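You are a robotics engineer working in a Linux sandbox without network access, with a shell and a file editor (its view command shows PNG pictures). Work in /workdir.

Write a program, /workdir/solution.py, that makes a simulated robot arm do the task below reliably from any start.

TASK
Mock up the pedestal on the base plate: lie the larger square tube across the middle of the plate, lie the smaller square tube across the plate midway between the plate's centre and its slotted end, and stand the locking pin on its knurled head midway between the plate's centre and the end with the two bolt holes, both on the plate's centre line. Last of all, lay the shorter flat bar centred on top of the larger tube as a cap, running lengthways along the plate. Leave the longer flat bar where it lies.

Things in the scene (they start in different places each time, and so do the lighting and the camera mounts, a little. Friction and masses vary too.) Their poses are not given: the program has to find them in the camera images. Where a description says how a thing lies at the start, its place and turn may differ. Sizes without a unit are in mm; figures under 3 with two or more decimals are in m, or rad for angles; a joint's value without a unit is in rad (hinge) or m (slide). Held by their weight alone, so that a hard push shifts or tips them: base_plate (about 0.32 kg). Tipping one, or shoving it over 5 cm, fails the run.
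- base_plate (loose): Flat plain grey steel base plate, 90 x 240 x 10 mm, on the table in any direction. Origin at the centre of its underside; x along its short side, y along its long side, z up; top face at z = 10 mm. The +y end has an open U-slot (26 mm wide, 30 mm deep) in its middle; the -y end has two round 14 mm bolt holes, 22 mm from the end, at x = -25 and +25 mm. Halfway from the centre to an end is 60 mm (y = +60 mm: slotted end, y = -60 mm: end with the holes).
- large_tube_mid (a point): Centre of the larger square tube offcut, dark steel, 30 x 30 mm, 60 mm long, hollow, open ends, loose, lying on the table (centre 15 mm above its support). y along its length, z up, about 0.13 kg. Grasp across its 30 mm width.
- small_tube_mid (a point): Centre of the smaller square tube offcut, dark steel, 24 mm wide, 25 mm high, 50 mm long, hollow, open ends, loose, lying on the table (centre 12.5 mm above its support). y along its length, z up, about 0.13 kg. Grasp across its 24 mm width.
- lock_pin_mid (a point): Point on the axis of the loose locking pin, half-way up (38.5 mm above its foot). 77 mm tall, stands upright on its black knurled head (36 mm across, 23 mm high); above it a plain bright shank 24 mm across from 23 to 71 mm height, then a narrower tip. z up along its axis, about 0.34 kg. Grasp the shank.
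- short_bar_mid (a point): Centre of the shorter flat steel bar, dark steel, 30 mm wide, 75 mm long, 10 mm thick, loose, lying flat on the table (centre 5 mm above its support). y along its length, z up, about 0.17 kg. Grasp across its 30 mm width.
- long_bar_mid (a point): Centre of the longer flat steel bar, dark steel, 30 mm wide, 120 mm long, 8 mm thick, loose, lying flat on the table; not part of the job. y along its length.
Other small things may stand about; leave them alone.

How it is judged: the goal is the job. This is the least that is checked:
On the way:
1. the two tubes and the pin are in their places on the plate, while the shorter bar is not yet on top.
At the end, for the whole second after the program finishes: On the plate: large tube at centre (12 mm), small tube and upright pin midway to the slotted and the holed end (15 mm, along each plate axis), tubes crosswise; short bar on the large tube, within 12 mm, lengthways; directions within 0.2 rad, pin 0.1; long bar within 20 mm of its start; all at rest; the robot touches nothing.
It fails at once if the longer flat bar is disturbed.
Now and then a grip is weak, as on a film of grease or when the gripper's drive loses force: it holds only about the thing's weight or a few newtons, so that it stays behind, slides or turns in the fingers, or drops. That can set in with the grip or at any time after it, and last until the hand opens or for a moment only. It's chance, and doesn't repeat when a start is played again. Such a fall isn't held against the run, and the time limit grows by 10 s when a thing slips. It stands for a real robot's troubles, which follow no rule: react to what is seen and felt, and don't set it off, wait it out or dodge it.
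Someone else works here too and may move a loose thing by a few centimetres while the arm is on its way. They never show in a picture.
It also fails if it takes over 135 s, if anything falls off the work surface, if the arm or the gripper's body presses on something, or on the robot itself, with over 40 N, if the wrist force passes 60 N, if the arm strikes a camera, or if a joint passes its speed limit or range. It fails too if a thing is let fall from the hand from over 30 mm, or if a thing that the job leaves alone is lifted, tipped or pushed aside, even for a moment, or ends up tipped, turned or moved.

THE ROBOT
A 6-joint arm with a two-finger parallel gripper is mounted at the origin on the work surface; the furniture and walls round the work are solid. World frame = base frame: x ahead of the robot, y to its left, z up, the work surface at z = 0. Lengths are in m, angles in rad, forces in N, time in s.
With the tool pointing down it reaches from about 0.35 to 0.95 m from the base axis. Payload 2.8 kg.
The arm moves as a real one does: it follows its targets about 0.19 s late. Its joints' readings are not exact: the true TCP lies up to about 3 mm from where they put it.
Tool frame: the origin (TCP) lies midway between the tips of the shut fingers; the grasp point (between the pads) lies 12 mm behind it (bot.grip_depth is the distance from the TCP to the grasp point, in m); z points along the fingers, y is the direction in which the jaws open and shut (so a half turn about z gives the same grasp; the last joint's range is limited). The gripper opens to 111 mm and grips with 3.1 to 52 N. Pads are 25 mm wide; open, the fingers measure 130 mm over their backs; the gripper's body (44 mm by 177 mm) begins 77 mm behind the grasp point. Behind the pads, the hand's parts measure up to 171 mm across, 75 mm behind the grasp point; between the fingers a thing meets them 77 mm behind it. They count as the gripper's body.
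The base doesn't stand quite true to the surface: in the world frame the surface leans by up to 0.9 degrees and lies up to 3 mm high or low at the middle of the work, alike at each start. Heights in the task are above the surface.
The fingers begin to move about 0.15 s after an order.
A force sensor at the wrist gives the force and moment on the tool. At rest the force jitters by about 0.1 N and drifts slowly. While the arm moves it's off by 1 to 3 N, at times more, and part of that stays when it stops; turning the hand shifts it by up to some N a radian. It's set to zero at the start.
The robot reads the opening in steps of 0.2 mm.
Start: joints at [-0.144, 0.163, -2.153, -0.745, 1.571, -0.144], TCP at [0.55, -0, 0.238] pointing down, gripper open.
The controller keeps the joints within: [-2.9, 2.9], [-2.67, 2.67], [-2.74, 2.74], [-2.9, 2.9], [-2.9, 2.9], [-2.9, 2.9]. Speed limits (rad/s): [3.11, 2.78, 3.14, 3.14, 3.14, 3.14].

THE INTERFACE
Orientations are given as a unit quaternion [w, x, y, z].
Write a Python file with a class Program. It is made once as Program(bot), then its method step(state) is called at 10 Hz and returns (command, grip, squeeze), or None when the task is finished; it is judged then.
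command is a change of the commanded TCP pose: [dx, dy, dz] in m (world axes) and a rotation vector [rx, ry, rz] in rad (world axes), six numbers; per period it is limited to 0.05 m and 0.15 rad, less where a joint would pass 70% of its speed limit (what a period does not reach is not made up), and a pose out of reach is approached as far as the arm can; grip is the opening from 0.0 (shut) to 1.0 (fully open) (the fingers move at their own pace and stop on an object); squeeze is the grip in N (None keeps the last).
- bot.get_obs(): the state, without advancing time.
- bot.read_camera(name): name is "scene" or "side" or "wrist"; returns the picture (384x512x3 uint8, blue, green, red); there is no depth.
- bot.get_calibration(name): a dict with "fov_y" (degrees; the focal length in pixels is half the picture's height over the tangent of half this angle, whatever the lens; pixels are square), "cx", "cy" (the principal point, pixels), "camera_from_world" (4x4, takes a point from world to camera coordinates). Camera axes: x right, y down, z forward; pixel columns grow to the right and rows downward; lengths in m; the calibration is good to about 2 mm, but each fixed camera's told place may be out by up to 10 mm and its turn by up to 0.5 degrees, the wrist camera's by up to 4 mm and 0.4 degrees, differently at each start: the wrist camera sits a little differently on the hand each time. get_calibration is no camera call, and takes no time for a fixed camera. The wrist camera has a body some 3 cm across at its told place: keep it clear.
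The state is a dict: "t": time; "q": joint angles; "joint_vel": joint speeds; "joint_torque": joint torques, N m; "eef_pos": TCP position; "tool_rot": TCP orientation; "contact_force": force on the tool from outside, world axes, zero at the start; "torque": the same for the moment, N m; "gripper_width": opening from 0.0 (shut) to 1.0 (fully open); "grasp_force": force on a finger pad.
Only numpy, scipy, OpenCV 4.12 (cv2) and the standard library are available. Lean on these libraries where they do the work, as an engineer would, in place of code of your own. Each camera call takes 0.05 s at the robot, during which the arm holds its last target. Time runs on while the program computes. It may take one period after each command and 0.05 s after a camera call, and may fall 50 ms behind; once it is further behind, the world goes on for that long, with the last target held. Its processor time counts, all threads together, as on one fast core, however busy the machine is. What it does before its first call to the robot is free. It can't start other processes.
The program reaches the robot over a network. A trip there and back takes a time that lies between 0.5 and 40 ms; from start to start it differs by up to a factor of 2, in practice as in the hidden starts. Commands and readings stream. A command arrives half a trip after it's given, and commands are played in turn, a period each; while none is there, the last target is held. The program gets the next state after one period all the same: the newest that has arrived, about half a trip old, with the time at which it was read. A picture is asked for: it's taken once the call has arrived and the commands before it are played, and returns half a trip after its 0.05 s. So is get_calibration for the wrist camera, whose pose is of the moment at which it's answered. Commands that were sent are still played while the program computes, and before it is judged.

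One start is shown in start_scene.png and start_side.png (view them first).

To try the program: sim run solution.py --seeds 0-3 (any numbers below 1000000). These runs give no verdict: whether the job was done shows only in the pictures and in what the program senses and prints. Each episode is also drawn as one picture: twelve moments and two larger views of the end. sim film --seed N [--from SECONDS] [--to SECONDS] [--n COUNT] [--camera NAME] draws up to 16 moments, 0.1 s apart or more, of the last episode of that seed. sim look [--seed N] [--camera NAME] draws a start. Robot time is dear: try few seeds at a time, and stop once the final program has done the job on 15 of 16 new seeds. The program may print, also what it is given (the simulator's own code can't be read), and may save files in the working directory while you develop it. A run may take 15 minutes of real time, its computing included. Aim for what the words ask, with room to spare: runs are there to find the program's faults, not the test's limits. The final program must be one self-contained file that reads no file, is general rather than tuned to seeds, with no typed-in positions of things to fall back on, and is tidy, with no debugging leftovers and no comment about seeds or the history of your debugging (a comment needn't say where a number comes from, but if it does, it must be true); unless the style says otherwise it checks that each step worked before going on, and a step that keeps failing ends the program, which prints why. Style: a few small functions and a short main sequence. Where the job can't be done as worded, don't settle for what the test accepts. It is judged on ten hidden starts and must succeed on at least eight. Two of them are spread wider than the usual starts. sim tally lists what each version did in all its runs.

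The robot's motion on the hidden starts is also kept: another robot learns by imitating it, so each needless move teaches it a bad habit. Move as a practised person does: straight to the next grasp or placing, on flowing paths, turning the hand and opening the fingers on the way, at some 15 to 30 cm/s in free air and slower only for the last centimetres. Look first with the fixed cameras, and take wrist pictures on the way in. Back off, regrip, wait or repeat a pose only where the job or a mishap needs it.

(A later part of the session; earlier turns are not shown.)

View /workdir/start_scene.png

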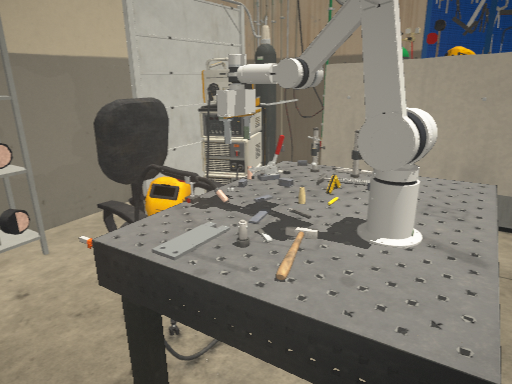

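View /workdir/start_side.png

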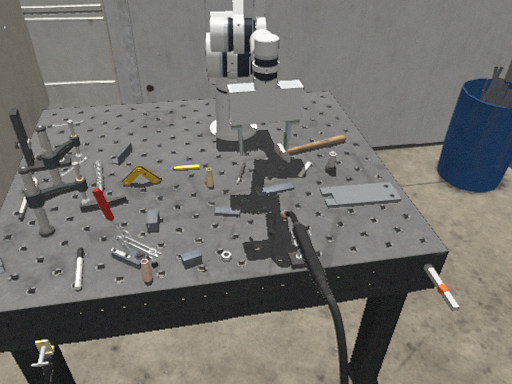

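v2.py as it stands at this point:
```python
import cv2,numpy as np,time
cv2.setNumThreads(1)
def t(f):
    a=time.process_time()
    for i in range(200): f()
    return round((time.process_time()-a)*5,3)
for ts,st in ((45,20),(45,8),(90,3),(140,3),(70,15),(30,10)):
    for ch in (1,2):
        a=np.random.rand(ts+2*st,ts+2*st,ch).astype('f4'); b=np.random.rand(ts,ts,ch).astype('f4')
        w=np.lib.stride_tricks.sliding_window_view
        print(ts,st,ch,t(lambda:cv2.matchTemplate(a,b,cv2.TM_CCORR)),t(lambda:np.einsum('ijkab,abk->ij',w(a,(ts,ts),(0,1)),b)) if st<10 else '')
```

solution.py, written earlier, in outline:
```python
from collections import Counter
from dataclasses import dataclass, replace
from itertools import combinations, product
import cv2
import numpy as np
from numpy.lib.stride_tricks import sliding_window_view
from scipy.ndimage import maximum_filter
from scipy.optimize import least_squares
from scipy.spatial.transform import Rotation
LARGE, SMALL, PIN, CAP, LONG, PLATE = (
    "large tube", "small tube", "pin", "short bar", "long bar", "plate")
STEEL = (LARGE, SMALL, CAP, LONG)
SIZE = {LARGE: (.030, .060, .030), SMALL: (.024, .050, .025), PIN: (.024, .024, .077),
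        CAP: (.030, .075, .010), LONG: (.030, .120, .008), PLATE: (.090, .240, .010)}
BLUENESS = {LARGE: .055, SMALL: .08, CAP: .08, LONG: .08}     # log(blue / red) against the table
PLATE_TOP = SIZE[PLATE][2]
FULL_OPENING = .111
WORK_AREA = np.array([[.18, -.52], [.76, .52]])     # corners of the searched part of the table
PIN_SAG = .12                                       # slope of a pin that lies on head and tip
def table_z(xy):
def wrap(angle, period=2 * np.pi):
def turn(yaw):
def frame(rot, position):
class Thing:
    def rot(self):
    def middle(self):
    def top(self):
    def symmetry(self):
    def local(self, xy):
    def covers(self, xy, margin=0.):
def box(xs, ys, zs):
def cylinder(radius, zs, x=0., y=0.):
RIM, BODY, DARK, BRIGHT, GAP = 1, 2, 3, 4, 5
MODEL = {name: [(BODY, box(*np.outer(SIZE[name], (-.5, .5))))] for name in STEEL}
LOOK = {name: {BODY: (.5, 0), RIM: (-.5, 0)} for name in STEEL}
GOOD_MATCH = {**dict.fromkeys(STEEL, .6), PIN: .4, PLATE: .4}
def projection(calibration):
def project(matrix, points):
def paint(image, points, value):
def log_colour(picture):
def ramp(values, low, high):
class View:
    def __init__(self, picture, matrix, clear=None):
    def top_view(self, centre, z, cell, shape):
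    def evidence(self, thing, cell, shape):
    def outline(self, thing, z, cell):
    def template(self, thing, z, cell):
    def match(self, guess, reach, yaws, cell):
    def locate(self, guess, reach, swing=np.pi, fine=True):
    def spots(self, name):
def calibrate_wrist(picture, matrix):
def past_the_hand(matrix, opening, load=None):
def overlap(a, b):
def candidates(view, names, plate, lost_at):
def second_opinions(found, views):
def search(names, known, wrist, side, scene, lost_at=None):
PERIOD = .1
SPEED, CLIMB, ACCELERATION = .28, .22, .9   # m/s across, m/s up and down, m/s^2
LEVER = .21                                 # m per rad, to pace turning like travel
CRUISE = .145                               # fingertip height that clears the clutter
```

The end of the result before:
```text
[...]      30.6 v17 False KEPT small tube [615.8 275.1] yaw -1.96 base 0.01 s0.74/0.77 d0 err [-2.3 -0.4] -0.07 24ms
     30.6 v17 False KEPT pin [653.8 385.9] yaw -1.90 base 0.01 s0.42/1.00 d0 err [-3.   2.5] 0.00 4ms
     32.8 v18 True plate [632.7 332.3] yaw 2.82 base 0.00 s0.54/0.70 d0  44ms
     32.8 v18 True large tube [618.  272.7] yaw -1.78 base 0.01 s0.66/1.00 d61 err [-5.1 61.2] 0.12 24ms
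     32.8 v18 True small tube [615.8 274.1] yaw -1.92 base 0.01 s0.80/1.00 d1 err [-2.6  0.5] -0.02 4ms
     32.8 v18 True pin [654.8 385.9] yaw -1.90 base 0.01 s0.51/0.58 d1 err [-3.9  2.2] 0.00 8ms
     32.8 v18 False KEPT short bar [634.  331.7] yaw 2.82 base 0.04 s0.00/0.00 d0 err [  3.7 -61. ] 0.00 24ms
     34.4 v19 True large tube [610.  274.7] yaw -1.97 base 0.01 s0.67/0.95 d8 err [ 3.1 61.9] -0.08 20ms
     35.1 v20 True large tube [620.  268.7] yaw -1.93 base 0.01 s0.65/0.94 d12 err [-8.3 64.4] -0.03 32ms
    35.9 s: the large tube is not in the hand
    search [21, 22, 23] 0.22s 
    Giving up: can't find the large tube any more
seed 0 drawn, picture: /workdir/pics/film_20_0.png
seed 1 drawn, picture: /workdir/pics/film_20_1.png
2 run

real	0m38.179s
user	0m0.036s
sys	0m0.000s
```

```bash
cd /workdir; cat > show.py <<'E'
import sys,pickle,cv2,numpy as np
from solution import *
def load(tag):
    R={}
    with open(f'log/{tag}.pkl','rb') as f:
        while 1:
            try: d=pickle.load(f)
            except EOFError: break
            for k,v in d.items(): R.setdefault(k,[]).extend(v)
    return R
def view(R,i):
    p,m,c=R['views'][i]; return View(p,m,None if c is None else c.astype('f4'))
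def draw(im,m,t,col):
    for _,s in MODEL[t.name]:
        p=project(m,t.rot.apply(s)+t.middle); cv2.polylines(im,[cv2.convexHull(p.round().astype('i4'))],True,col)
def sheet(ims,n=4):
    ims=ims+[ims[0]*0]*(-len(ims)%n); return np.vstack([np.hstack(ims[i:i+n]) for i in range(0,len(ims),n)])
if __name__=='__main__':
    R=load(sys.argv[1]); ids=[int(a) for a in sys.argv[2:]] or range(3,len(R['views'])); ims=[]
    for i in ids:
        p,m,c=R['views'][i]; im=p.copy()
        if c is not None: cv2.drawContours(im,cv2.findContours(c,1,1)[0],-1,(255,0,0))
        for j,k,n,r in R['refresh']:
            if j==i: draw(im,m,Thing(**n),(0,255,0) if r else (0,0,255))
        cv2.putText(im,str(i),(5,20),0,.7,(255,255,255),2); ims.append(im)
    cv2.imwrite('pics/a.png',sheet(ims))
E
python3 show.py 2334669; cp pics/a.png pics/b.png; python3 show.py 2331973 6 9 10 13 14 17 18 20
```

View /workdir/pics/b.png

View /workdir/pics/a.png

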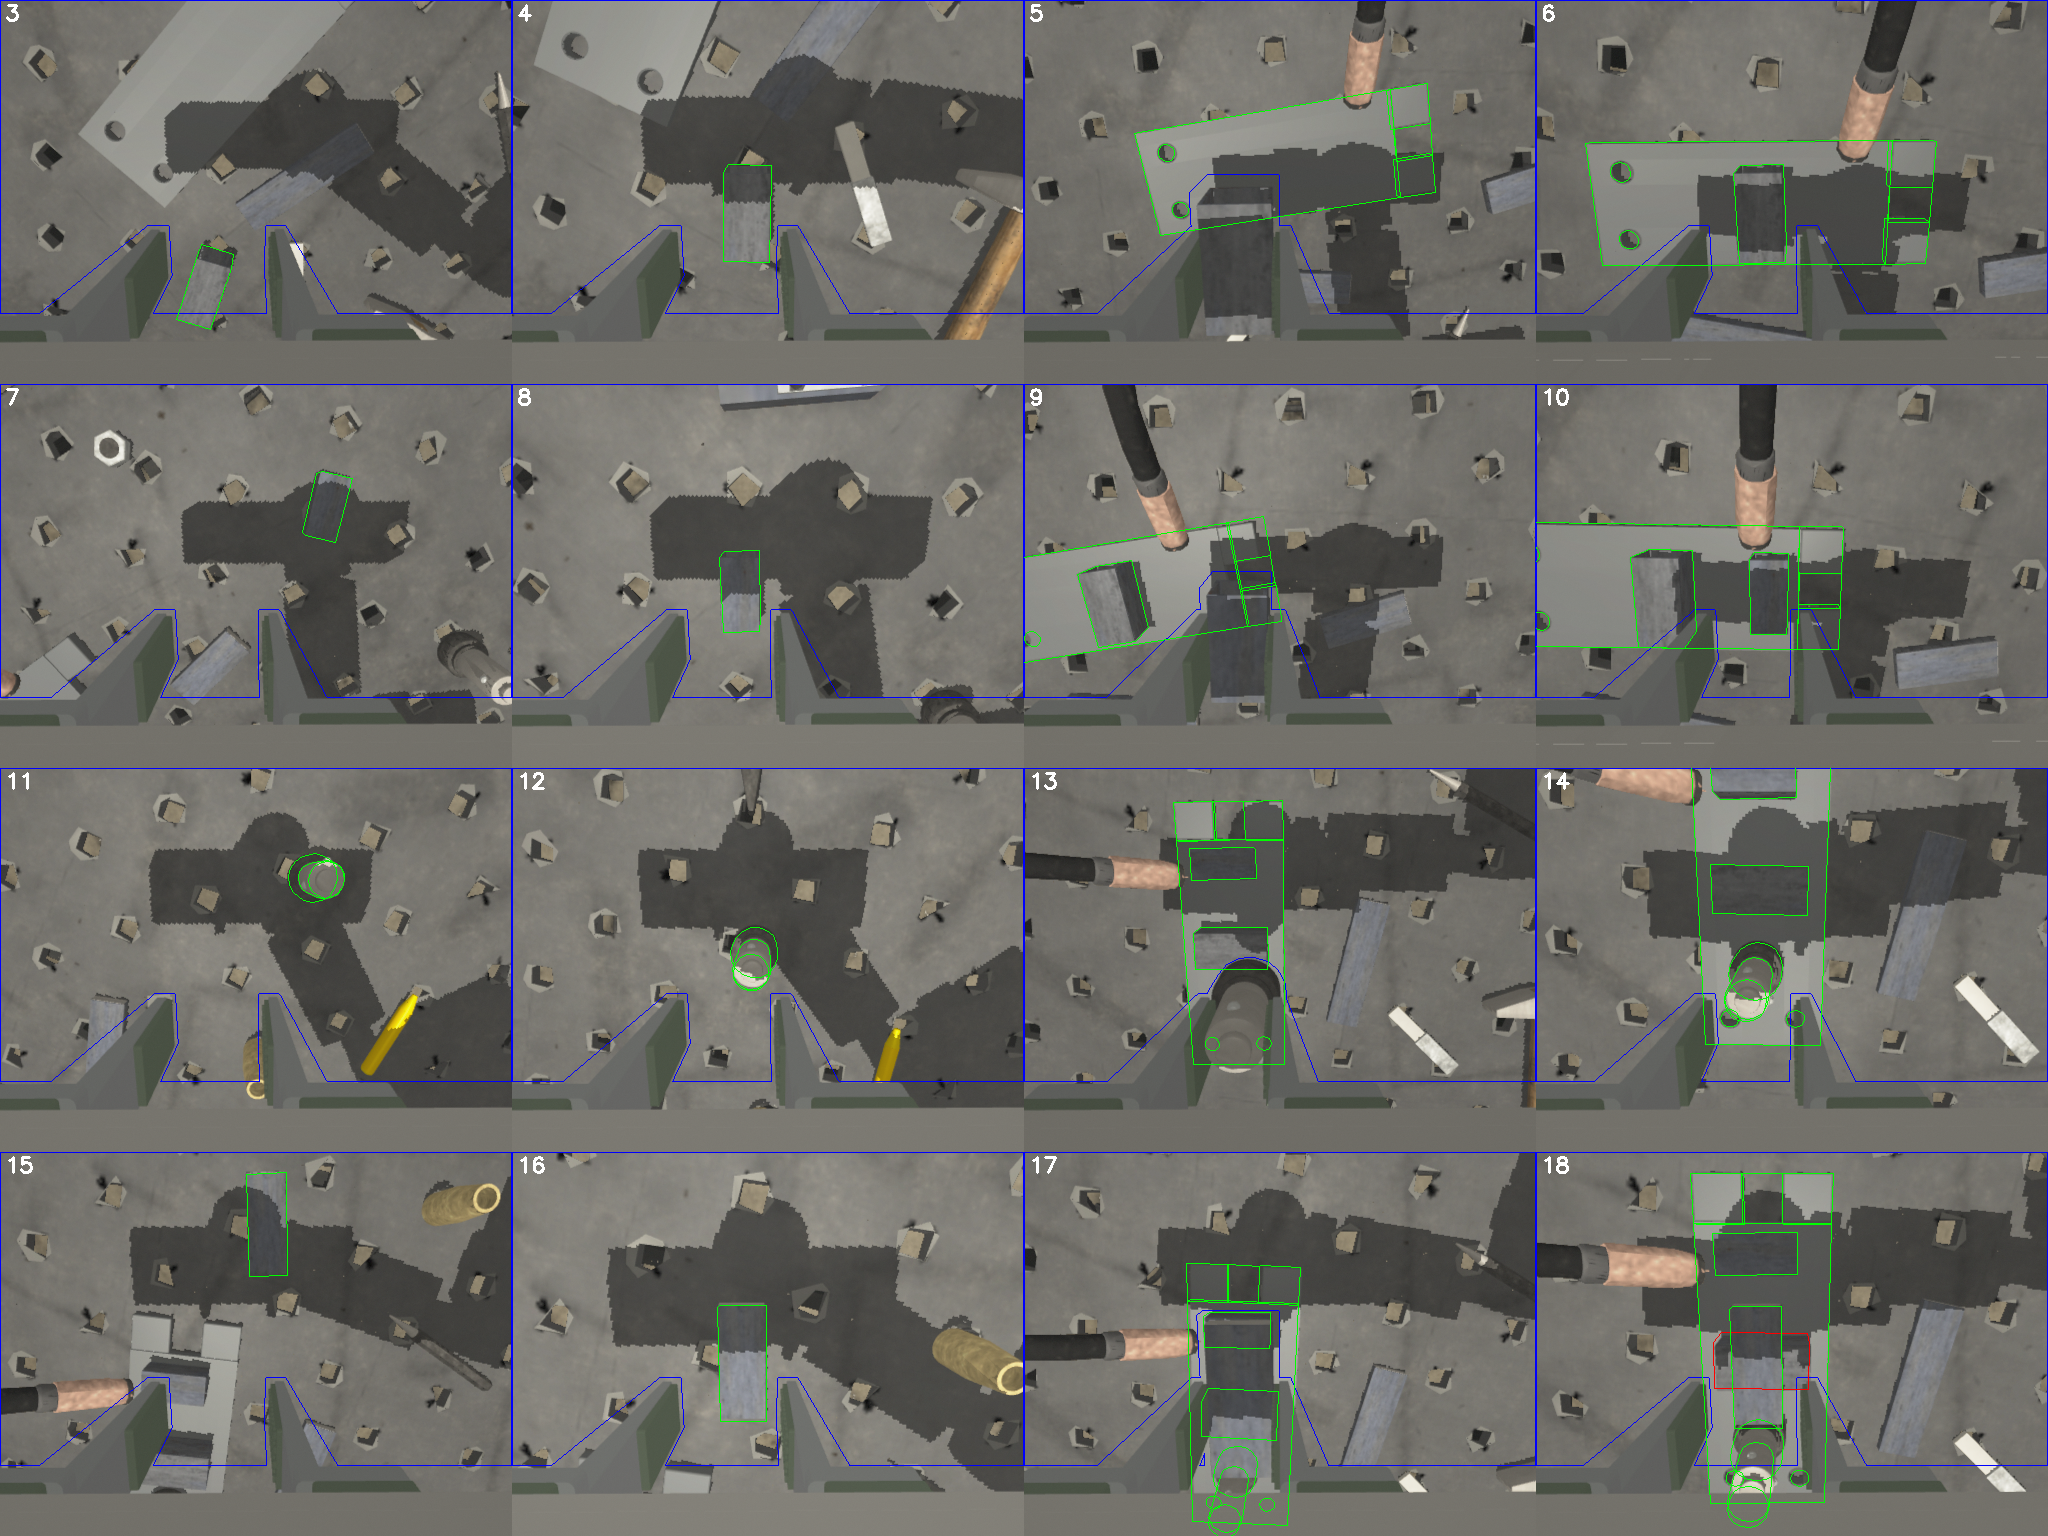

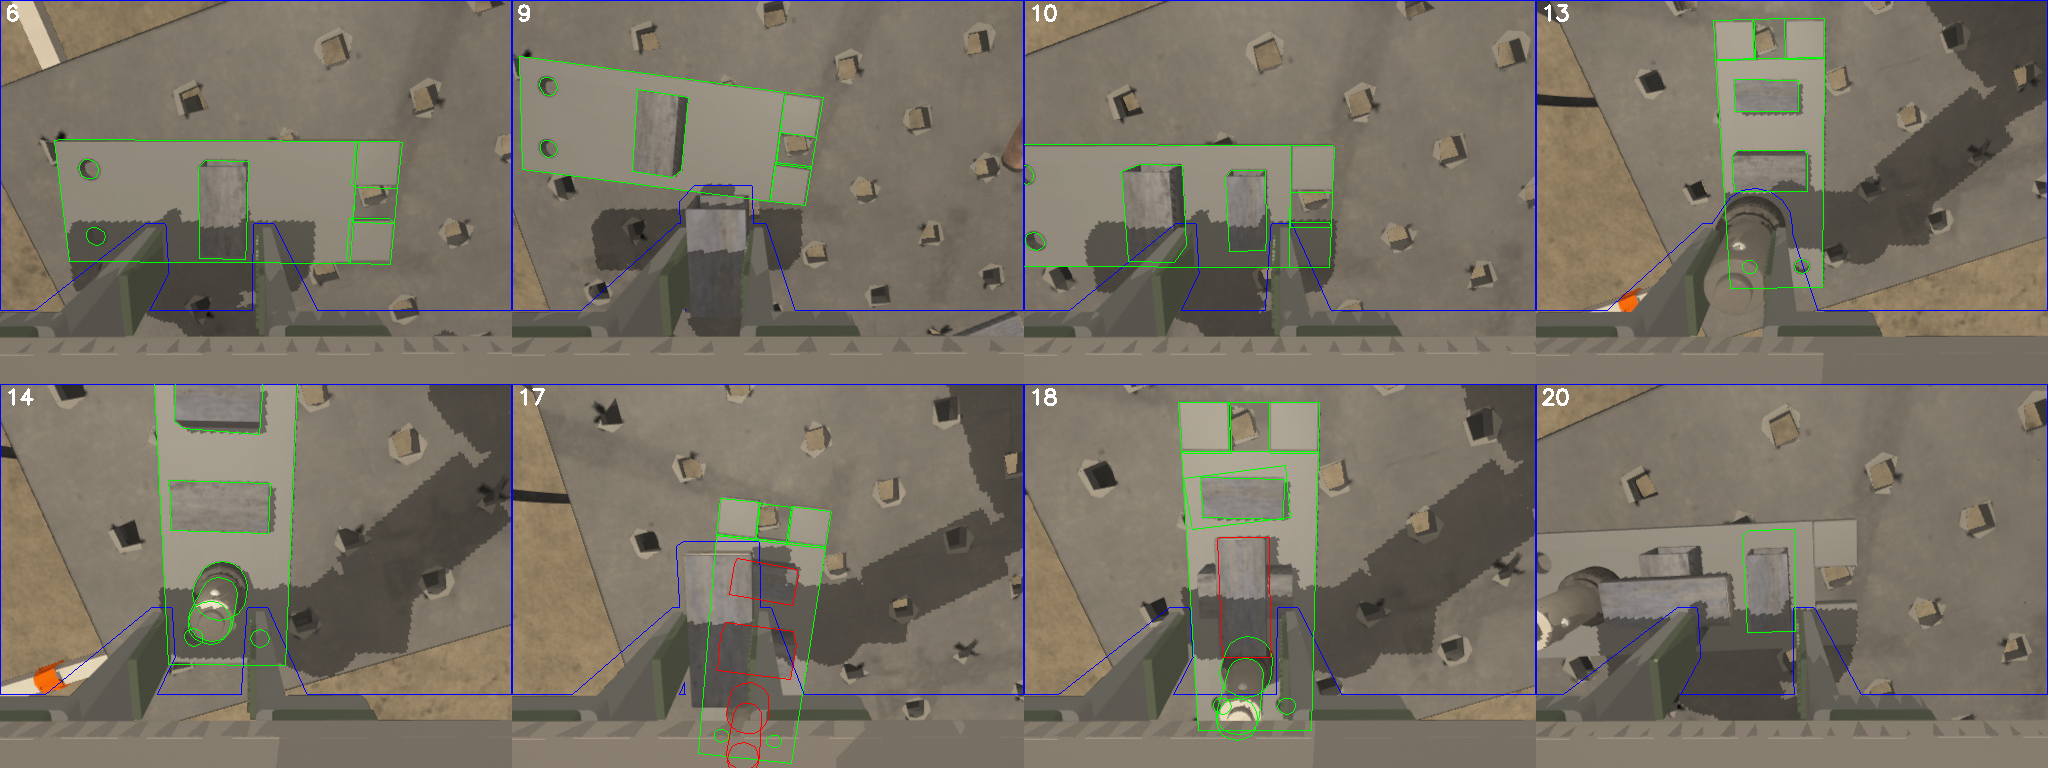

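```bash
cd /workdir; cat > st.py <<'E'
from show import *
R=load(sys.argv[1]); a,b=map(float,sys.argv[2:4])
np.set_printoptions(precision=1,suppress=True,linewidth=200)
for s,p,o in R['states']:
    if a<=s['t']<=b: print(f"{s['t']:.2f}",p[:3]*1000,f'{p[3]:.2f} {p[4]:.2f}',s['eef_pos']*1000,f"o{o*1000:.0f} w{s['gripper_width']*111:.1f} g{s['grasp_force']:.1f}",s['contact_force'],s['torque']*100)
E
python3 st.py 2334669 1 8.2; python3 st.py 2334669 20.5 22;  python3 st.py 2334669 24 28.2
cat > v2.py <<'E'
from show import *
import glob
ims=[]
for f in sorted(glob.glob('log/[0-9]*.pkl')):
    R=load(f[4:-4])
    for j,k,n,r in R['refresh']:
        if n['name']==PIN:
            v=view(R,j); t=Thing(**n); c,cl=v.top_view(t.xy,t.middle[2],.0005,(200,200))
            if cl.mean()<.4: continue
            g=lambda x:np.clip(x*cl+128,0,255).astype('u1')
            ims.append(np.hstack([g(c[...,0]*120),g(c[...,1]*1500),g(c[...,2]*2500)]))
cv2.imwrite('pics/a.png',sheet(ims,3))
E
python3 v2.py
```

View /workdir/pics/a.png

```text
1.09 [521.7  41.3 183.5] -0.16 0.00 [546.5   5.9 230.6] o48 w102.6 g0.0 [ 0.  -0.5  1.1] [-5.   0.6 -0.2]
1.19 [508.7  60.4 161.5] -0.24 0.00 [538.2  18.6 213. ] o48 w90.6 g0.0 [ 0.8 -0.6  0.2] [-2.1 -2.3 -0.3]
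1.29 [495.8  79.5 148.2] -0.31 0.00 [527.   35.7 191.4] o48 w78.5 g0.0 [-1.6 -1.  -0.1] [-1.7  0.4  1.6]
1.39 [482.8  98.7 145. ] -0.39 0.00 [514.1  54.4 170.3] o48 w66.1 g0.0 [ 0.1  1.6 -1. ] [-0.1 -0.2 -1. ]
1.49 [469.9 117.8 145. ] -0.46 0.00 [500.3  73.5 154.8] o48 w53.7 g0.0 [ 0.8  1.1 -0.5] [ 0.5 -1.5 -1. ]
1.59 [457.  136.9 145. ] -0.54 0.00 [487.1  92.6 147.8] o48 w48.6 g0.0 [-0.4  1.5  1.2] [ 1.  -2.3  0.7]
1.69 [444. 156. 145.] -0.62 0.00 [473.8 111.8 143.7] o48 w48.2 g0.0 [ 0.2 -0.8 -1.3] [-2.  -2.1 -0.5]
1.79 [431.1 175.2 145. ] -0.69 0.00 [460.9 130.9 142.7] o48 w48.0 g0.0 [-1.5  0.6 -1. ] [ 0.4 -0.2 -0.5]
1.89 [418.1 194.3 145. ] -0.77 0.00 [448.3 150.1 143.1] o48 w48.0 g0.0 [ 2.1 -0.   0.4] [ 0.9 -2.   0.8]
1.99 [405.2 213.4 145. ] -0.84 0.00 [435.6 169.3 143.4] o48 w48.0 g0.0 [0.7 0.6 0.3] [-2.  -0.1  0.6]
2.18 [393.8 231.8 145. ] -0.93 0.00 [413.2 202.4 143.5] o48 w48.0 g0.0 [-1.4  0.7 -0.7] [ 4.7  1.5 -1. ]
2.28 [385.4 245.3 134.2] -0.99 0.00 [406.2 213.2 143.6] o48 w48.0 g0.0 [1.5 0.8 0.6] [-2.7 -3.4 -0.6]
2.38 [380.7 252.9 112.6] -1.02 0.00 [399.3 227.1 144.4] o48 w48.0 g0.0 [-0.7 -1.2 -0.5] [ 0.4 -0.3 -0.1]
2.48 [380.  254.   90.6] -1.03 0.00 [393.9 240.7 139.6] o48 w48.0 g0.0 [-0.6 -0.3  0.8] [ 1.9  1.6 -1. ]
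2.58 [380.  254.   68.6] -1.03 0.00 [389.1 249.3 122.5] o48 w48.0 g0.0 [-0.5  0.1  1. ] [2.6 1.2 0.5]
2.68 [380.  254.   46.8] -1.03 0.00 [386.1 252.5  99.5] o48 w48.0 g0.0 [-0.1  0.2 -1.1] [ 1.5  2.2 -0.2]
2.88 [380. 254.  32.] -1.05 0.00 [381.9 252.4  55.7] o48 w48.0 g0.0 [ 0.3 -1.6 -1. ] [ 0.  -0.4  0.9]
2.98 [380.  254.   21.9] -1.05 0.00 [381.6 252.4  45.8] o48 w48.0 g0.0 [ 0.4 -1.   0.5] [-0.8  0.3 -1.3]
3.08 [380.  254.   15.1] -1.05 0.00 [381.6 252.5  37. ] o48 w48.0 g0.0 [1.3 1.2 1.1] [-1.1 -2.4 -0.7]
3.18 [380.  254.   10.4] -1.05 0.00 [379.  251.4  25.8] o48 w48.0 g0.0 [ 0.1 -0.8 -0.7] [-0.6 -0.1 -1. ]
3.28 [380.  254.    7.3] -1.05 0.00 [377.8 250.9  17.1] o48 w48.0 g0.0 [ 0.4 -0.6 -0.4] [ 0.6 -0.1  0.6]
3.38 [380.  254.    5.2] -1.05 0.00 [379.  251.6  12.3] o48 w48.0 g0.0 [ 0.1 -0.5 -0.6] [-0.6 -2.6 -0.3]
3.48 [380.  254.    5.2] -1.05 0.00 [379.8 252.7   9.2] o0 w48.0 g0.0 [ 0.   0.4 -0.1] [ 0.9 -1.3 -1.6]
3.58 [380.  254.    5.2] -1.05 0.00 [380.  253.4   7.1] o0 w47.8 g0.0 [ 0.1 -0.3 -0.1] [-1.2 -0.3 -0.3]
3.68 [380.  254.    5.2] -1.05 0.00 [380.2 253.7   6.4] o0 w39.6 g0.0 [ 0.2 -0.2 -0.2] [-1.3 -0.  -0.8]
3.78 [380.  254.    5.2] -1.05 0.00 [380.5 253.9   6.4] o0 w30.1 g14.9 [ 0.1 -0.7 -1.2] [-0.5 -2.2  0.2]
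3.88 [380. 254.  16.] -1.05 0.00 [380.6 254.    6.4] o0 w30.1 g14.9 [-0.3 -0.7  0.8] [-6.8  9.9  0.2]
3.98 [380.  254.   37.6] -1.05 0.00 [380.8 254.1   7.1] o0 w30.1 g14.9 [ 0.3 -0.1 -1.4] [ 1.2 -5.7 -1. ]
4.08 [380.  254.   59.6] -1.05 0.00 [380.8 254.1  13.1] o0 w30.1 g14.9 [ 0.8 -1.5 -2.9] [-0.2 -3.3 -1.3]
4.18 [380.  254.   81.6] -1.05 0.00 [382.5 254.9  31. ] o0 w30.1 g14.9 [ 0.8 -2.4 -2.3] [-0.3  0.3 -1. ]
4.28 [380.4 253.6 103.6] -1.05 0.00 [384.4 255.7  54.1] o0 w30.1 g14.9 [ 0.4 -0.3 -1.6] [ 0.3 -2.   1.8]
4.38 [384.6 249.2 125.6] -1.01 0.00 [385.  255.9  77.1] o0 w30.1 g14.9 [-1.5  1.2 -1.8] [-0.5 -4.5 -1.4]
4.48 [393.3 240.1 140.9] -0.93 0.00 [382.3 254.8  97.7] o0 w30.1 g14.9 [-0.4  0.4 -3.1] [-2.3  2.5 -0.5]
4.58 [405.2 227.7 146.2] -0.83 0.00 [384.7 252.5 118.8] o0 w30.1 g14.9 [ 0.2 -0.1 -2. ] [2.8 3.1 0.8]
4.68 [417.2 215.2 146.2] -0.72 0.00 [393.2 245.6 136.3] o0 w30.1 g14.9 [-0.9 -2.8  0.2] [ 2.1  2.2 -1.2]
4.78 [429.1 202.8 146.2] -0.62 0.00 [403.8 234.9 145.1] o0 w30.1 g14.9 [-0.6 -1.  -1.4] [1.3 2.4 0.9]
4.88 [441.  190.3 146.2] -0.51 0.00 [414.6 222.7 146.9] o0 w30.1 g14.9 [ 1.  -1.4 -0.8] [1.1 1.  0.2]
4.98 [453.  177.9 146.2] -0.41 0.00 [426.6 210.5 149.1] o0 w30.1 g14.9 [ 1.9 -0.3 -0.3] [-0.2 -1.2  1.3]
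5.08 [464.9 165.4 146.2] -0.30 0.00 [438.8 198.2 150. ] o0 w30.1 g14.9 [ 0.1 -0.2 -3.6] [0.2 1.2 0.5]
5.18 [476.8 153.  146.2] -0.20 0.00 [450.7 185.7 149.8] o0 w30.1 g14.9 [-0.2 -2.8 -3. ] [-1.2  1.2 -0.9]
5.28 [488.7 140.5 146.2] -0.09 0.00 [462.6 173.4 149.6] o0 w30.1 g14.9 [ 1.  -1.1 -2.5] [-0.4  1.8 -0. ]
5.38 [499.8 129.  146.2] 0.00 0.00 [474.7 161.  149.6] o0 w30.1 g14.9 [-0.5  0.8 -2. ] [ 0.5 -0.3 -1.7]
5.48 [507.1 121.4 135.4] 0.07 0.00 [486.5 148.8 149.6] o0 w30.1 g14.9 [-0.9 -1.5 -1.4] [-2.3  1.  -1. ]
5.68 [510.3 118.  113.8] 0.10 0.00 [501.6 130.1 140.1] o0 w30.1 g14.9 [ 0.9  0.4 -0.9] [-6.3  0.5  0.6]
5.78 [510.3 118.   91.8] 0.10 0.00 [506.1 126.6 134.2] o0 w30.1 g14.9 [ 0.2 -1.5  0.2] [-0.5  0.7  0.6]
5.88 [510.3 118.   69.8] 0.10 0.00 [511.3 124.6 121.8] o0 w30.1 g14.9 [ 0.1 -1.6  0.8] [-0.5  1.3 -1.2]
5.98 [510.3 118.   50.9] 0.10 0.00 [515.  123.7 102.2] o0 w30.1 g14.9 [ 1.3  0.6 -0.2] [ 0.5 -1.5  1.5]
6.08 [510.3 118.   38.1] 0.10 0.00 [515.4 123.4  80. ] o0 w30.1 g14.9 [ 0.   1.3 -2.3] [1.4 0.5 0.5]
6.18 [510.3 118.   29.4] 0.10 0.00 [514.2 123.2  59.7] o0 w30.1 g14.9 [-0.6 -0.2 -0.6] [-0.  -1.2  0.6]
6.28 [510.3 118.   23.5] 0.10 0.00 [512.8 123.1  44.3] o0 w30.1 g14.9 [-1.8 -0.2 -1.8] [-0.5  2.  -0.1]
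6.38 [510.3 118.   19.4] 0.10 0.00 [511.5 123.   33.8] o0 w30.1 g14.9 [-0.2 -0.3 -2. ] [-0.6 -0.5 -0.8]
6.48 [510.3 118.   16.7] 0.10 0.00 [510.9 122.2  27.1] o0 w30.1 g14.9 [-1.  -0.2 -1.8] [1.8 0.9 0.6]
6.58 [510.3 118.   15.6] 0.10 0.00 [510.6 120.5  22.4] o0 w30.1 g14.9 [-0.7 -0.4 -1.8] [1.  2.  0.2]
6.68 [510.3 118.   15. ] 0.10 0.00 [510.3 119.2  19. ] o0 w30.1 g14.9 [ 0.8  0.1 -1.4] [ 0.7  2.2 -0.1]
6.78 [510.3 118.   14.4] 0.10 0.00 [510.1 118.5  17.1] o0 w30.1 g14.9 [-3.   1.2  8. ] [ 9.5 56.3 -3.5]
6.88 [510.3 118.   16.6] 0.10 0.00 [510.8 118.3  17.1] o44 w30.1 g14.9 [-2.9  1.2 12.2] [ 0.5 69.  -2.9]
6.98 [510.3 118.   16.6] 0.10 0.00 [510.9 118.3  17.1] o44 w30.3 g1.8 [1.1 1.6 3.1] [ 17.1 -15.2   3.4]
7.08 [510.3 118.   16.6] 0.10 0.00 [510.8 118.3  17. ] o44 w38.5 g0.0 [-0.3  0.2 -0.5] [0.8 2.7 0.5]
7.18 [510.3 118.   27.4] 0.10 0.00 [510.8 118.3  16.9] o44 w43.3 g0.0 [-0.6  0.5  0.1] [ 1.9  0.3 -1.1]
7.28 [510.3 118.   49. ] 0.10 0.00 [509.3 118.1  16.6] o44 w44.0 g0.0 [ 0.1  0.1 -1.1] [1.2 1.  0.7]
7.38 [510.3 118.   71. ] 0.10 0.00 [509.7 118.2  24.7] o44 w44.0 g0.0 [-0.5  0.4 -0.8] [-0.6  1.5  0.5]
7.48 [510.3 118.   93. ] 0.10 0.00 [512.8 118.4  43.9] o44 w44.0 g0.0 [-0.2  1.1 -0.7] [ 1.1 -0.3  0.3]
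7.58 [510.8 113.6 115. ] 0.09 0.00 [514.9 118.6  66.9] o44 w44.0 g0.0 [ 1.5  0.3 -1.1] [1.8 0.6 1. ]
7.68 [512.4  99.6 134.2] 0.05 0.00 [514.4 117.2  89.1] o44 w44.0 g0.0 [-1.9  0.3  0.3] [ 3.3 -0.2  0.9]
7.88 [515.2  75.8 144.3] -0.00 0.00 [513.6 104.9 126.1] o42 w44.0 g0.0 [0.2 1.5 1.8] [0.1 0.3 0.8]
7.97 [518.   50.8 145. ] -0.06 0.00 [514.4  95.9 135.5] o42 w43.8 g0.0 [-1.3  0.8 -0.2] [ 7.8  1.9 -0.5]
8.07 [520.9  25.8 145. ] -0.12 0.00 [515.8  78.4 140.9] o42 w42.2 g0.0 [-0.3  2.4 -0.4] [ 5.3  0.7 -0.3]
8.18 [523.8   0.7 145. ] -0.17 0.00 [518.6  55.8 144.2] o42 w42.0 g0.0 [-1.7  1.7  0.5] [2.7 1.6 2.6]
20.54 [495.4 148.7 171.3] -1.46 0.00 [477.6  83.  171.1] o0 w24.1 g15.0 [ 0.2 -0.3 -3. ] [ 0.3 -0.1 -0.9]
20.64 [500.7 167.8 160.5] -1.46 0.00 [485.4 109.8 171.1] o0 w24.1 g15.0 [ 0.3 -1.8 -5.1] [-1.3  9.5  0.2]
20.83 [505.2 177.  138.9] -1.46 0.00 [494.6 151.2 162. ] o0 w24.1 g15.0 [-0.3  0.4 -3.8] [10.  -0.2 -1.4]
20.93 [505.5 177.6 116.9] -1.46 0.00 [498.7 161.9 155.7] o0 w24.1 g15.0 [-0.4 -1.1 -3.3] [ 3.2 -1.9 -0.9]
21.03 [505.5 177.6  94.9] -1.46 0.00 [503.1 169.1 142.6] o0 w24.1 g15.0 [-1.1  0.1 -3.6] [ 3.2  4.9 -1.1]
21.13 [505.5 177.6  76. ] -1.46 0.00 [506.9 172.6 123.3] o0 w24.1 g15.0 [ 0.8  1.4 -3. ] [ 2.1 -2.8 -2. ]
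21.23 [505.5 177.6  63.2] -1.46 0.00 [508.8 173.8 102.4] o0 w24.1 g15.0 [ 2.9 -1.  -4. ] [-0.5 -6.  -2.1]
21.33 [505.5 177.6  54.4] -1.46 0.00 [507.9 173.8  82.4] o0 w24.1 g15.0 [ 1.5 -0.2 -4.3] [-1.  -1.1 -0.1]
21.43 [505.5 177.6  48.5] -1.46 0.00 [507.2 173.8  67.5] o0 w24.1 g15.0 [-0.1  0.1 -4.1] [-0.3  0.1  0.2]
21.53 [505.5 177.6  44.4] -1.46 0.00 [507.2 173.8  57.5] o0 w24.1 g15.0 [-1.   0.  -3.9] [-3.1 -0.8 -2.4]
21.63 [505.5 177.6  41.7] -1.46 0.00 [507.2 174.7  51.3] o0 w24.1 g15.0 [ 0.5 -0.3 -4.2] [-3.2 -3.1 -0.7]
21.73 [505.5 177.6  40.5] -1.46 0.00 [508.3 176.   48.5] o0 w24.1 g15.0 [-7.3 -4.3 27.5] [-89.  149.7  -2.9]
21.83 [505.5 177.6  48. ] -1.46 0.00 [509.5 176.8  47.6] o38 w24.1 g15.0 [-7.6 -3.  33.4] [-67.5 174.7  -2.3]
21.93 [505.5 177.6  48. ] -1.46 0.00 [509.3 176.9  47. ] o38 w24.3 g5.6 [ 0.1 -1.3 15.2] [-26.2  21.6  -0.7]
24.08 [478. -88.  31.] -1.31 0.00 [479.7 -84.9  76.8] o48 w48.0 g0.0 [-0.3  0.4 -0.8] [-2.9 -2.2 -0.3]
24.27 [477.  -85.   19.6] -1.31 0.00 [475.7 -84.4  38.1] o48 w48.0 g0.0 [ 0.8 -0.5 -0.2] [-2.3  0.9  0.6]
24.38 [477.  -85.   11.9] -1.31 0.00 [475.  -84.1  29.6] o48 w48.0 g0.0 [-0.   0.2  0.1] [-1.8 -2.8 -0. ]
24.48 [477.  -85.    6.7] -1.31 0.00 [475.  -84.2  22.9] o48 w48.0 g0.0 [-0.4 -0.7  0.5] [-1.7 -0.5 -0.4]
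24.57 [477.  -85.    3.2] -1.31 0.00 [473.1 -83.5  14.6] o48 w48.0 g0.0 [ 0.4 -0.3  0. ] [-0.6  2.9 -0.1]
24.68 [477.  -85.    0.7] -1.31 0.00 [473.8 -83.8   8.4] o48 w48.0 g0.0 [-0.2  0.1  0.3] [-0.5 -0.9 -0.7]
24.77 [477.  -85.    0.3] -1.31 0.00 [475.2 -84.2   4.4] o48 w48.0 g0.0 [-0.4 -0.5 -0.1] [ 0.  -2.2 -1.3]
24.88 [477.  -85.    0.3] -1.31 0.00 [476.  -84.5   2. ] o0 w48.0 g0.0 [ 0.  0. -0.] [-1.9 -1.9  0.4]
24.98 [477.  -85.    0.3] -1.31 0.00 [476.6 -84.7   1.3] o0 w47.8 g0.0 [ 0.2 -0.5 -0.1] [-1.7 -0.6 -0.6]
25.07 [477.  -85.    0.3] -1.31 0.00 [477.2 -84.9   1.4] o0 w39.6 g0.0 [ 0.4 -0.5 -0.1] [-2.  -0.4 -2.1]
25.18 [477.  -85.    0.3] -1.31 0.00 [477.5 -85.    1.4] o0 w29.8 g15.0 [-0.3 -0.3  0.7] [ 1.5 10.4 -0.6]
25.27 [477.  -85.   11.1] -1.31 0.00 [477.6 -85.    1.4] o0 w29.8 g15.0 [-1.   0.1  3.8] [ 8.3 27.6 -1.5]
25.38 [477.  -85.   32.7] -1.31 0.00 [477.7 -85.1   2. ] o0 w29.8 g15.0 [ 0.8 -0.7 -1.6] [ -4.5 -11.1  -0.3]
25.48 [477.  -85.   54.7] -1.31 0.00 [477.8 -85.1   8. ] o0 w29.8 g15.0 [ 1.  -0.3 -4.1] [-3.1 -2.3  1.6]
25.57 [477.  -85.   76.7] -1.31 0.00 [479.5 -85.7  26. ] o0 w29.8 g15.0 [ 1.7 -1.3 -3.4] [-0.3 -1.6 -0.9]
25.68 [477.2 -83.8  98.7] -1.31 0.00 [481.3 -86.4  49. ] o0 w29.8 g15.0 [-1.   0.  -1.8] [-2.1 -2.8 -0.2]
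25.77 [479.  -73.7 120.7] -1.32 0.00 [482.2 -86.7  72.1] o0 w29.8 g15.0 [-0.3  0.7 -1.1] [-0.7 -2.5 -1.1]
25.88 [482.6 -53.  135.4] -1.33 0.00 [480.4 -84.8  93.2] o0 w29.8 g15.0 [ 0.2 -1.9 -2. ] [-11.1   0.6  -0.7]
25.98 [487.3 -25.8 140.2] -1.36 0.00 [480.3 -75.4 113.3] o0 w29.8 g15.0 [-1.9 -0.7 -1.5] [-10.2   4.8   0.7]
26.07 [492.1   1.5 140.2] -1.38 0.00 [484.8 -58.  130.3] o0 w29.8 g15.0 [-0.4 -2.3  0.3] [-6.9  0.4 -0.1]
26.18 [496.8  28.8 140.2] -1.40 0.00 [489.4 -34.1 138.6] o0 w29.8 g15.0 [ 0.4 -0.5 -2.5] [-3.8  0.2 -0.8]
26.27 [501.5  56.  140.2] -1.42 0.00 [493.4  -7.6 140.3] o0 w29.8 g15.0 [-1.2 -0.3 -1.7] [-0.8  0.2 -0.2]
26.38 [506.3  83.3 140.2] -1.44 0.00 [498.6  19.3 142.8] o0 w29.8 g15.0 [ 1.2 -3.7 -0.9] [-1.  -0.4  0.2]
26.48 [509.9 103.9 129.4] -1.45 0.00 [503.8  46.5 143.9] o0 w29.8 g15.0 [ 0.3 -1.1 -1.6] [-0.   1.4 -0.8]
26.67 [512.  115.9 108. ] -1.46 0.00 [508.5  89.8 134.7] o0 w29.8 g15.0 [ 0.3  2.1 -1.7] [10.6  6.1  0.2]
26.77 [512.3 118.   86. ] -1.46 0.00 [510.8 100.6 128.1] o0 w29.8 g15.0 [-0.3 -1.3 -1.4] [-0.5 -1.9  0.8]
26.87 [512.3 118.   69.6] -1.46 0.00 [513.9 109.  114.8] o0 w29.8 g15.0 [-2.1  0.9 -1. ] [ 3.  -2.1 -1.8]
26.97 [512.3 118.   58.5] -1.46 0.00 [514.3 113.4  94.5] o0 w29.8 g15.0 [-0.8 -1.  -1.1] [ 2.8 -1.1  0.8]
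27.07 [512.3 118.   50.9] -1.46 0.00 [514.  114.8  75.8] o0 w29.8 g15.0 [ 1.7 -0.3 -2.5] [-0.4 -2.1 -0.8]
27.17 [512.3 118.   45.8] -1.46 0.00 [513.7 115.2  62.8] o0 w29.8 g15.0 [-0.4 -1.  -2.1] [ 0.2 -2.4  1.1]
27.27 [512.3 118.   42.3] -1.46 0.00 [513.7 115.4  54.3] o0 w29.8 g15.0 [ 0.9 -0.6 -2.5] [-0.7 -1.7 -1.6]
27.37 [512.3 118.   39.9] -1.46 0.00 [513.8 116.1  48.9] o0 w29.8 g15.0 [ 0.2 -0.4 -2.6] [-2.3 -1.4 -1.3]
27.47 [512.3 118.   39.5] -1.46 0.00 [513.5 116.9  45. ] o0 w29.8 g15.0 [ 0.1  0.2 -1.3] [-0.5 -0.6 -1.7]
27.57 [512.3 118.   38.9] -1.46 0.00 [513.1 117.4  42.2] o0 w29.8 g15.0 [ 0.2 -0.2 -1.9] [-3.1 -1.8 -0.7]
27.67 [512.3 118.   38.3] -1.46 0.00 [512.9 117.7  40.9] o0 w29.8 g15.0 [-1.7 -0.8  2.9] [-8.9 23.   1. ]
27.77 [512.3 118.   40.4] -1.46 0.00 [513.5 117.9  40.9] o44 w29.8 g15.0 [-2.  -0.8  8.5] [-15.1  48.2  -1.1]
27.87 [512.3 118.   40.4] -1.46 0.00 [513.6 117.9  40.9] o44 w30.1 g3.6 [-1.7 -1.6  7.9] [-18.7  36.9  -0.4]
27.97 [512.3 118.   40.4] -1.46 0.00 [513.5 117.9  40.8] o44 w38.2 g0.0 [-0.2 -0.7 -0.3] [-1.8  0.6  0.3]
28.07 [512.3 118.   51.2] -1.46 0.00 [513.5 117.9  40.8] o44 w43.3 g0.0 [-0.  -0.6 -0.1] [-2.1  1.9  0. ]
28.17 [512.3 118.   72.8] -1.46 0.00 [512.  117.8  40.6] o44 w44.0 g0.0 [ 0.8  0.3 -1. ] [ 0.4 -0.3 -0.6]
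```

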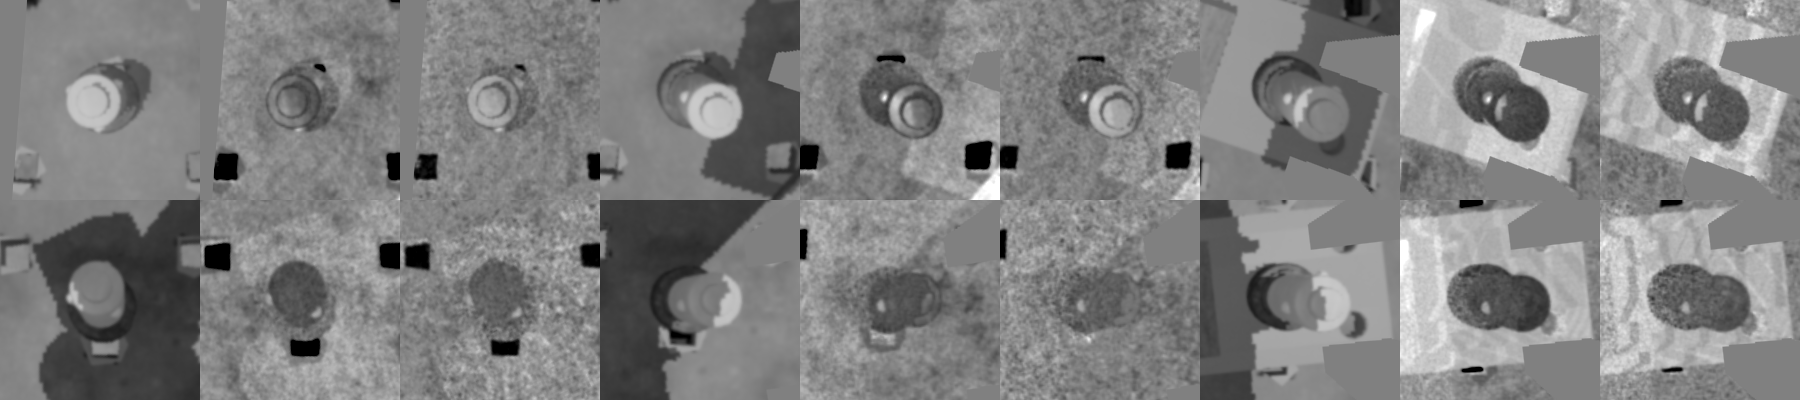

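```bash
cd /workdir; python3 st.py 2334669 17.6 20.6; python3 st.py 2331973 18 23.2 | awk 'NR<8||NR>36'; python3 show.py 2334669 12 13; sim film --seed 0 --from 18 --to 22 --n 12 --camera wrist
```

```text
17.64 [ 375.  -288.    40.5] -1.46 0.00 [ 379.3 -289.7   63. ] o42 w42.0 g0.0 [ 1.5  1.  -1.3] [-1.3 -0.2 -1. ]
17.74 [ 375.  -288.    36.1] -1.46 0.00 [ 378.4 -288.7   51. ] o42 w42.0 g0.0 [-0.8 -0.7 -0.4] [-1.3  1.1  0.7]
17.84 [ 375.  -288.    33.2] -1.46 0.00 [ 378.  -288.3   43.5] o42 w42.0 g0.0 [ 0.6  0.1 -0.1] [-0.2 -1.  -0.9]
17.94 [ 375.  -288.    31.5] -1.46 0.00 [ 378.2 -288.5   39.2] o42 w42.0 g0.0 [0.3 0.1 0.6] [ 0.2 -0.7  0.5]
18.04 [ 375.  -288.    31.5] -1.46 0.00 [ 377.5 -288.2   35.9] o0 w42.0 g0.0 [ 0.3 -0.4  0.2] [-0.5 -3.4  0.9]
18.14 [ 375.  -288.    31.5] -1.46 0.00 [ 376.4 -288.1   33.6] o0 w41.8 g0.0 [-0.3 -0.5  0.1] [-0.8 -1.7 -1.3]
18.24 [ 375.  -288.    31.5] -1.46 0.00 [ 376.  -288.2   32.9] o0 w33.4 g0.0 [-0.  -0.8 -0.5] [-2.3  0.6 -1. ]
18.34 [ 375.  -288.    31.5] -1.46 0.00 [ 375.9 -288.4   32.9] o0 w24.1 g15.0 [-0.1 -0.4 -0. ] [ 3.2 -0.5 -2.2]
18.44 [ 375.  -288.    42.3] -1.46 0.00 [ 375.8 -288.4   32.8] o0 w24.1 g15.0 [-0.1  0.7  1.8] [21.5 10.7  0.8]
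18.54 [ 375.  -288.    63.9] -1.46 0.00 [ 375.4 -287.9   33.1] o0 w24.1 g15.0 [ 0.7 -1.1 -2.9] [-11.  -13.   -0.6]
18.64 [ 375.  -288.    85.9] -1.46 0.00 [ 372.9 -285.4   37.8] o0 w24.1 g15.0 [-0.7  1.  -6.1] [ 2.   2.3 -2.3]
18.74 [ 375.  -288.   107.9] -1.46 0.00 [ 373.4 -286.    55.2] o0 w24.1 g15.0 [ 0.4 -1.1 -2.7] [-3.4 -2.4  1.3]
18.84 [ 375.3 -286.8  129.9] -1.46 0.00 [ 374.  -286.6   77.6] o0 w24.1 g15.0 [-0.5  1.3 -4.3] [-6.2 -6.5 -0.1]
18.94 [ 378.1 -276.7  151.9] -1.46 0.00 [ 372.3 -284.8   98.8] o0 w24.1 g15.0 [ 0.6  0.8 -4. ] [ 0.1  3.7 -1.2]
19.04 [ 383.8 -256.2  166.7] -1.46 0.00 [ 371.6 -283.7  120.3] o0 w24.1 g15.0 [-1.4 -2.1 -3.7] [-13.9   1.2  -0.9]
19.14 [ 391.2 -229.2  171.3] -1.46 0.00 [ 373.8 -276.3  141.3] o0 w24.1 g15.0 [-1.1 -3.  -2.8] [-17.1   4.4  -1.3]
19.24 [ 398.6 -202.2  171.3] -1.46 0.00 [ 380.4 -260.6  158.8] o0 w24.1 g15.0 [-2.7 -0.8 -2.9] [-6.1  7.2 -1.7]
19.34 [ 406.1 -175.2  171.3] -1.46 0.00 [ 390.2 -239.5  169.7] o0 w24.1 g15.0 [ 0.4 -2.2 -5.5] [-8.  -4.  -1.2]
19.44 [ 413.5 -148.3  171.3] -1.46 0.00 [ 397.3 -213.   171.3] o0 w24.1 g15.0 [-0.4  0.3 -4.5] [-1.7 -0.4 -0.9]
19.54 [ 421.  -121.3  171.3] -1.46 0.00 [ 404.5 -185.9  170.8] o0 w24.1 g15.0 [-0.1 -1.3 -3.4] [-1.  -2.2  1.4]
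19.64 [428.4 -94.3 171.3] -1.46 0.00 [ 412.  -159.   170.5] o0 w24.1 g15.0 [ 0.1  0.8 -4.2] [-0.8 -0.  -0.6]
19.74 [435.9 -67.3 171.3] -1.46 0.00 [ 419.7 -132.1  170.6] o0 w24.1 g15.0 [-1.3 -0.8 -3.8] [ 1.1 -0.3 -0.7]
19.84 [443.3 -40.3 171.3] -1.46 0.00 [ 427.1 -105.1  170.6] o0 w24.1 g15.0 [-1.1 -2.3 -5.6] [-1.6 -3.3 -1.3]
19.94 [450.7 -13.3 171.3] -1.46 0.00 [432.9 -77.5 170.6] o0 w24.1 g15.0 [-0.3 -1.8 -4.2] [-1.6 -5.3 -1.5]
20.04 [458.2  13.7 171.3] -1.46 0.00 [438.9 -50.3 170.8] o0 w24.1 g15.0 [-1.1 -1.5 -4.3] [ 0.4  0.9 -1.1]
20.14 [465.6  40.7 171.3] -1.46 0.00 [446.9 -23.7 171.4] o0 w24.1 g15.0 [ 0.9 -2.8 -4. ] [-1.4 -1.  -0.1]
20.24 [473.1  67.7 171.3] -1.46 0.00 [454.5   2.9 171.2] o0 w24.1 g15.0 [-1.1 -1.2 -4.1] [-0.3 -1.1  1. ]
20.34 [480.5  94.7 171.3] -1.46 0.00 [462.2  29.6 171.1] o0 w24.1 g15.0 [ 0.5 -1.2 -4.5] [-2.   0.6  0.6]
20.44 [488.  121.7 171.3] -1.46 0.00 [469.9  56.3 171.1] o0 w24.1 g15.0 [-0.1  0.9 -2.7] [-0.1 -0.8 -0.4]
20.54 [495.4 148.7 171.3] -1.46 0.00 [477.6  83.  171.1] o0 w24.1 g15.0 [ 0.2 -0.3 -3. ] [ 0.3 -0.1 -0.9]
18.01 [ 509.  -293.    33.4] -1.91 0.00 [ 510.1 -294.7   43.5] o42 w42.0 g0.0 [-0.7  0.4 -0.4] [ 0.3 -0.5 -0.7]
18.11 [ 509.  -293.    31.9] -1.91 0.00 [ 509.7 -294.3   38.8] o42 w42.0 g0.0 [0.2 0.6 0. ] [-0.4  1.7 -1.4]
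18.21 [ 509.  -293.    31.9] -1.91 0.00 [ 509.4 -294.2   35.8] o0 w42.0 g0.0 [-0.2  0.4  0. ] [-0.9  0.1  0.1]
18.31 [ 509.  -293.    31.9] -1.91 0.00 [ 509.3 -294.1   33.9] o0 w41.8 g0.0 [-0.1  0.2 -0.2] [-0.5  0.1 -0.1]
18.41 [ 509.  -293.    31.9] -1.91 0.00 [ 509.2 -294.    33.1] o0 w33.4 g0.0 [-0.2 -0.1  0.3] [0.5 1.6 1.4]
18.51 [ 509.  -293.    31.9] -1.91 0.00 [ 509.2 -294.    33.1] o0 w24.1 g15.0 [-1.1  0.6  1.3] [-3.  -5.7 -2.7]
18.61 [ 509.  -293.    42.7] -1.91 0.00 [ 509.3 -294.1   33.1] o0 w24.1 g15.0 [-1.3  0.9  1.4] [10.9 16.3 -0.8]
21.61 [648.  382.  148.8] -1.91 0.00 [639.2 331.  170.4] o0 w24.1 g15.0 [-2.1 -0.7 -3.5] [ 3.4 -3.  -0.6]
21.88 [651.8 386.5 126.8] -1.90 0.00 [645.8 373.9 147.7] o0 w24.1 g15.0 [-0.5 -0.2 -5. ] [ 7.7  1.4 -1.1]
21.98 [651.8 385.9 104.8] -1.90 0.00 [647.6 378.5 143.7] o0 w24.1 g15.0 [-1.7 -1.  -4.3] [-4.   8.  -2.3]
22.07 [651.8 385.9  82.8] -1.90 0.00 [651.5 382.7 132.6] o0 w24.1 g15.0 [ 1.5  0.8 -2.1] [ 5.9 -8.8 -0.8]
22.18 [651.8 385.9  67.7] -1.90 0.00 [652.8 384.  111.7] o0 w24.1 g15.0 [-0.3  1.6 -5.3] [ 2.4 -0.2 -1.7]
22.27 [651.8 385.9  57.4] -1.90 0.00 [653.9 384.5  91.1] o0 w24.1 g15.0 [ 1.4  0.  -4.4] [ 0.1 -3.7 -0.1]
22.38 [651.8 385.9  50.5] -1.90 0.00 [654.3 384.7  74.6] o0 w24.1 g15.0 [-0.6 -0.8 -4.8] [-0.8 -1.5  0.8]
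22.48 [651.8 385.9  45.7] -1.90 0.00 [654.7 384.9  63.3] o0 w24.1 g15.0 [ 0.8  0.1 -3.9] [ 0.8 -4.7 -0.9]
22.57 [651.8 385.9  42.5] -1.90 0.00 [653.6 385.4  54.8] o0 w24.1 g15.0 [ 0.4  1.3 -4.1] [ 1.4 -0.3 -2. ]
22.68 [651.8 385.9  40.3] -1.90 0.00 [653.  386.   49.3] o0 w24.1 g15.0 [ 0.2 -0.2 -3.9] [-0.4  2.6 -0.3]
22.77 [651.8 385.9  39.7] -1.90 0.00 [652.8 386.   45.5] o0 w24.1 g15.0 [ 0.4  0.3 -3.7] [-1.6 -0.3 -0.4]
22.88 [651.8 385.9  39.1] -1.90 0.00 [652.6 386.   42.8] o0 w24.1 g15.0 [-0.1  0.5 -3.9] [-2.2 -0.2  0.5]
22.98 [651.8 385.9  38.5] -1.90 0.00 [653.  386.2  42.1] o0 w24.1 g15.0 [-1.9 -0.2  4.1] [-14.8  32.   -1.9]
23.07 [651.8 385.9  41.6] -1.90 0.00 [653.3 386.3  42. ] o38 w24.1 g15.0 [-2.8  0.   8.3] [-20.7  44.4  -2.4]
23.18 [651.8 385.9  41.6] -1.90 0.00 [653.3 386.4  42. ] o38 w24.3 g6.1 [-2.4 -0.2  7.5] [-18.1  41.3  -1.3]
picture: /workdir/pics/part_0_0.png
```

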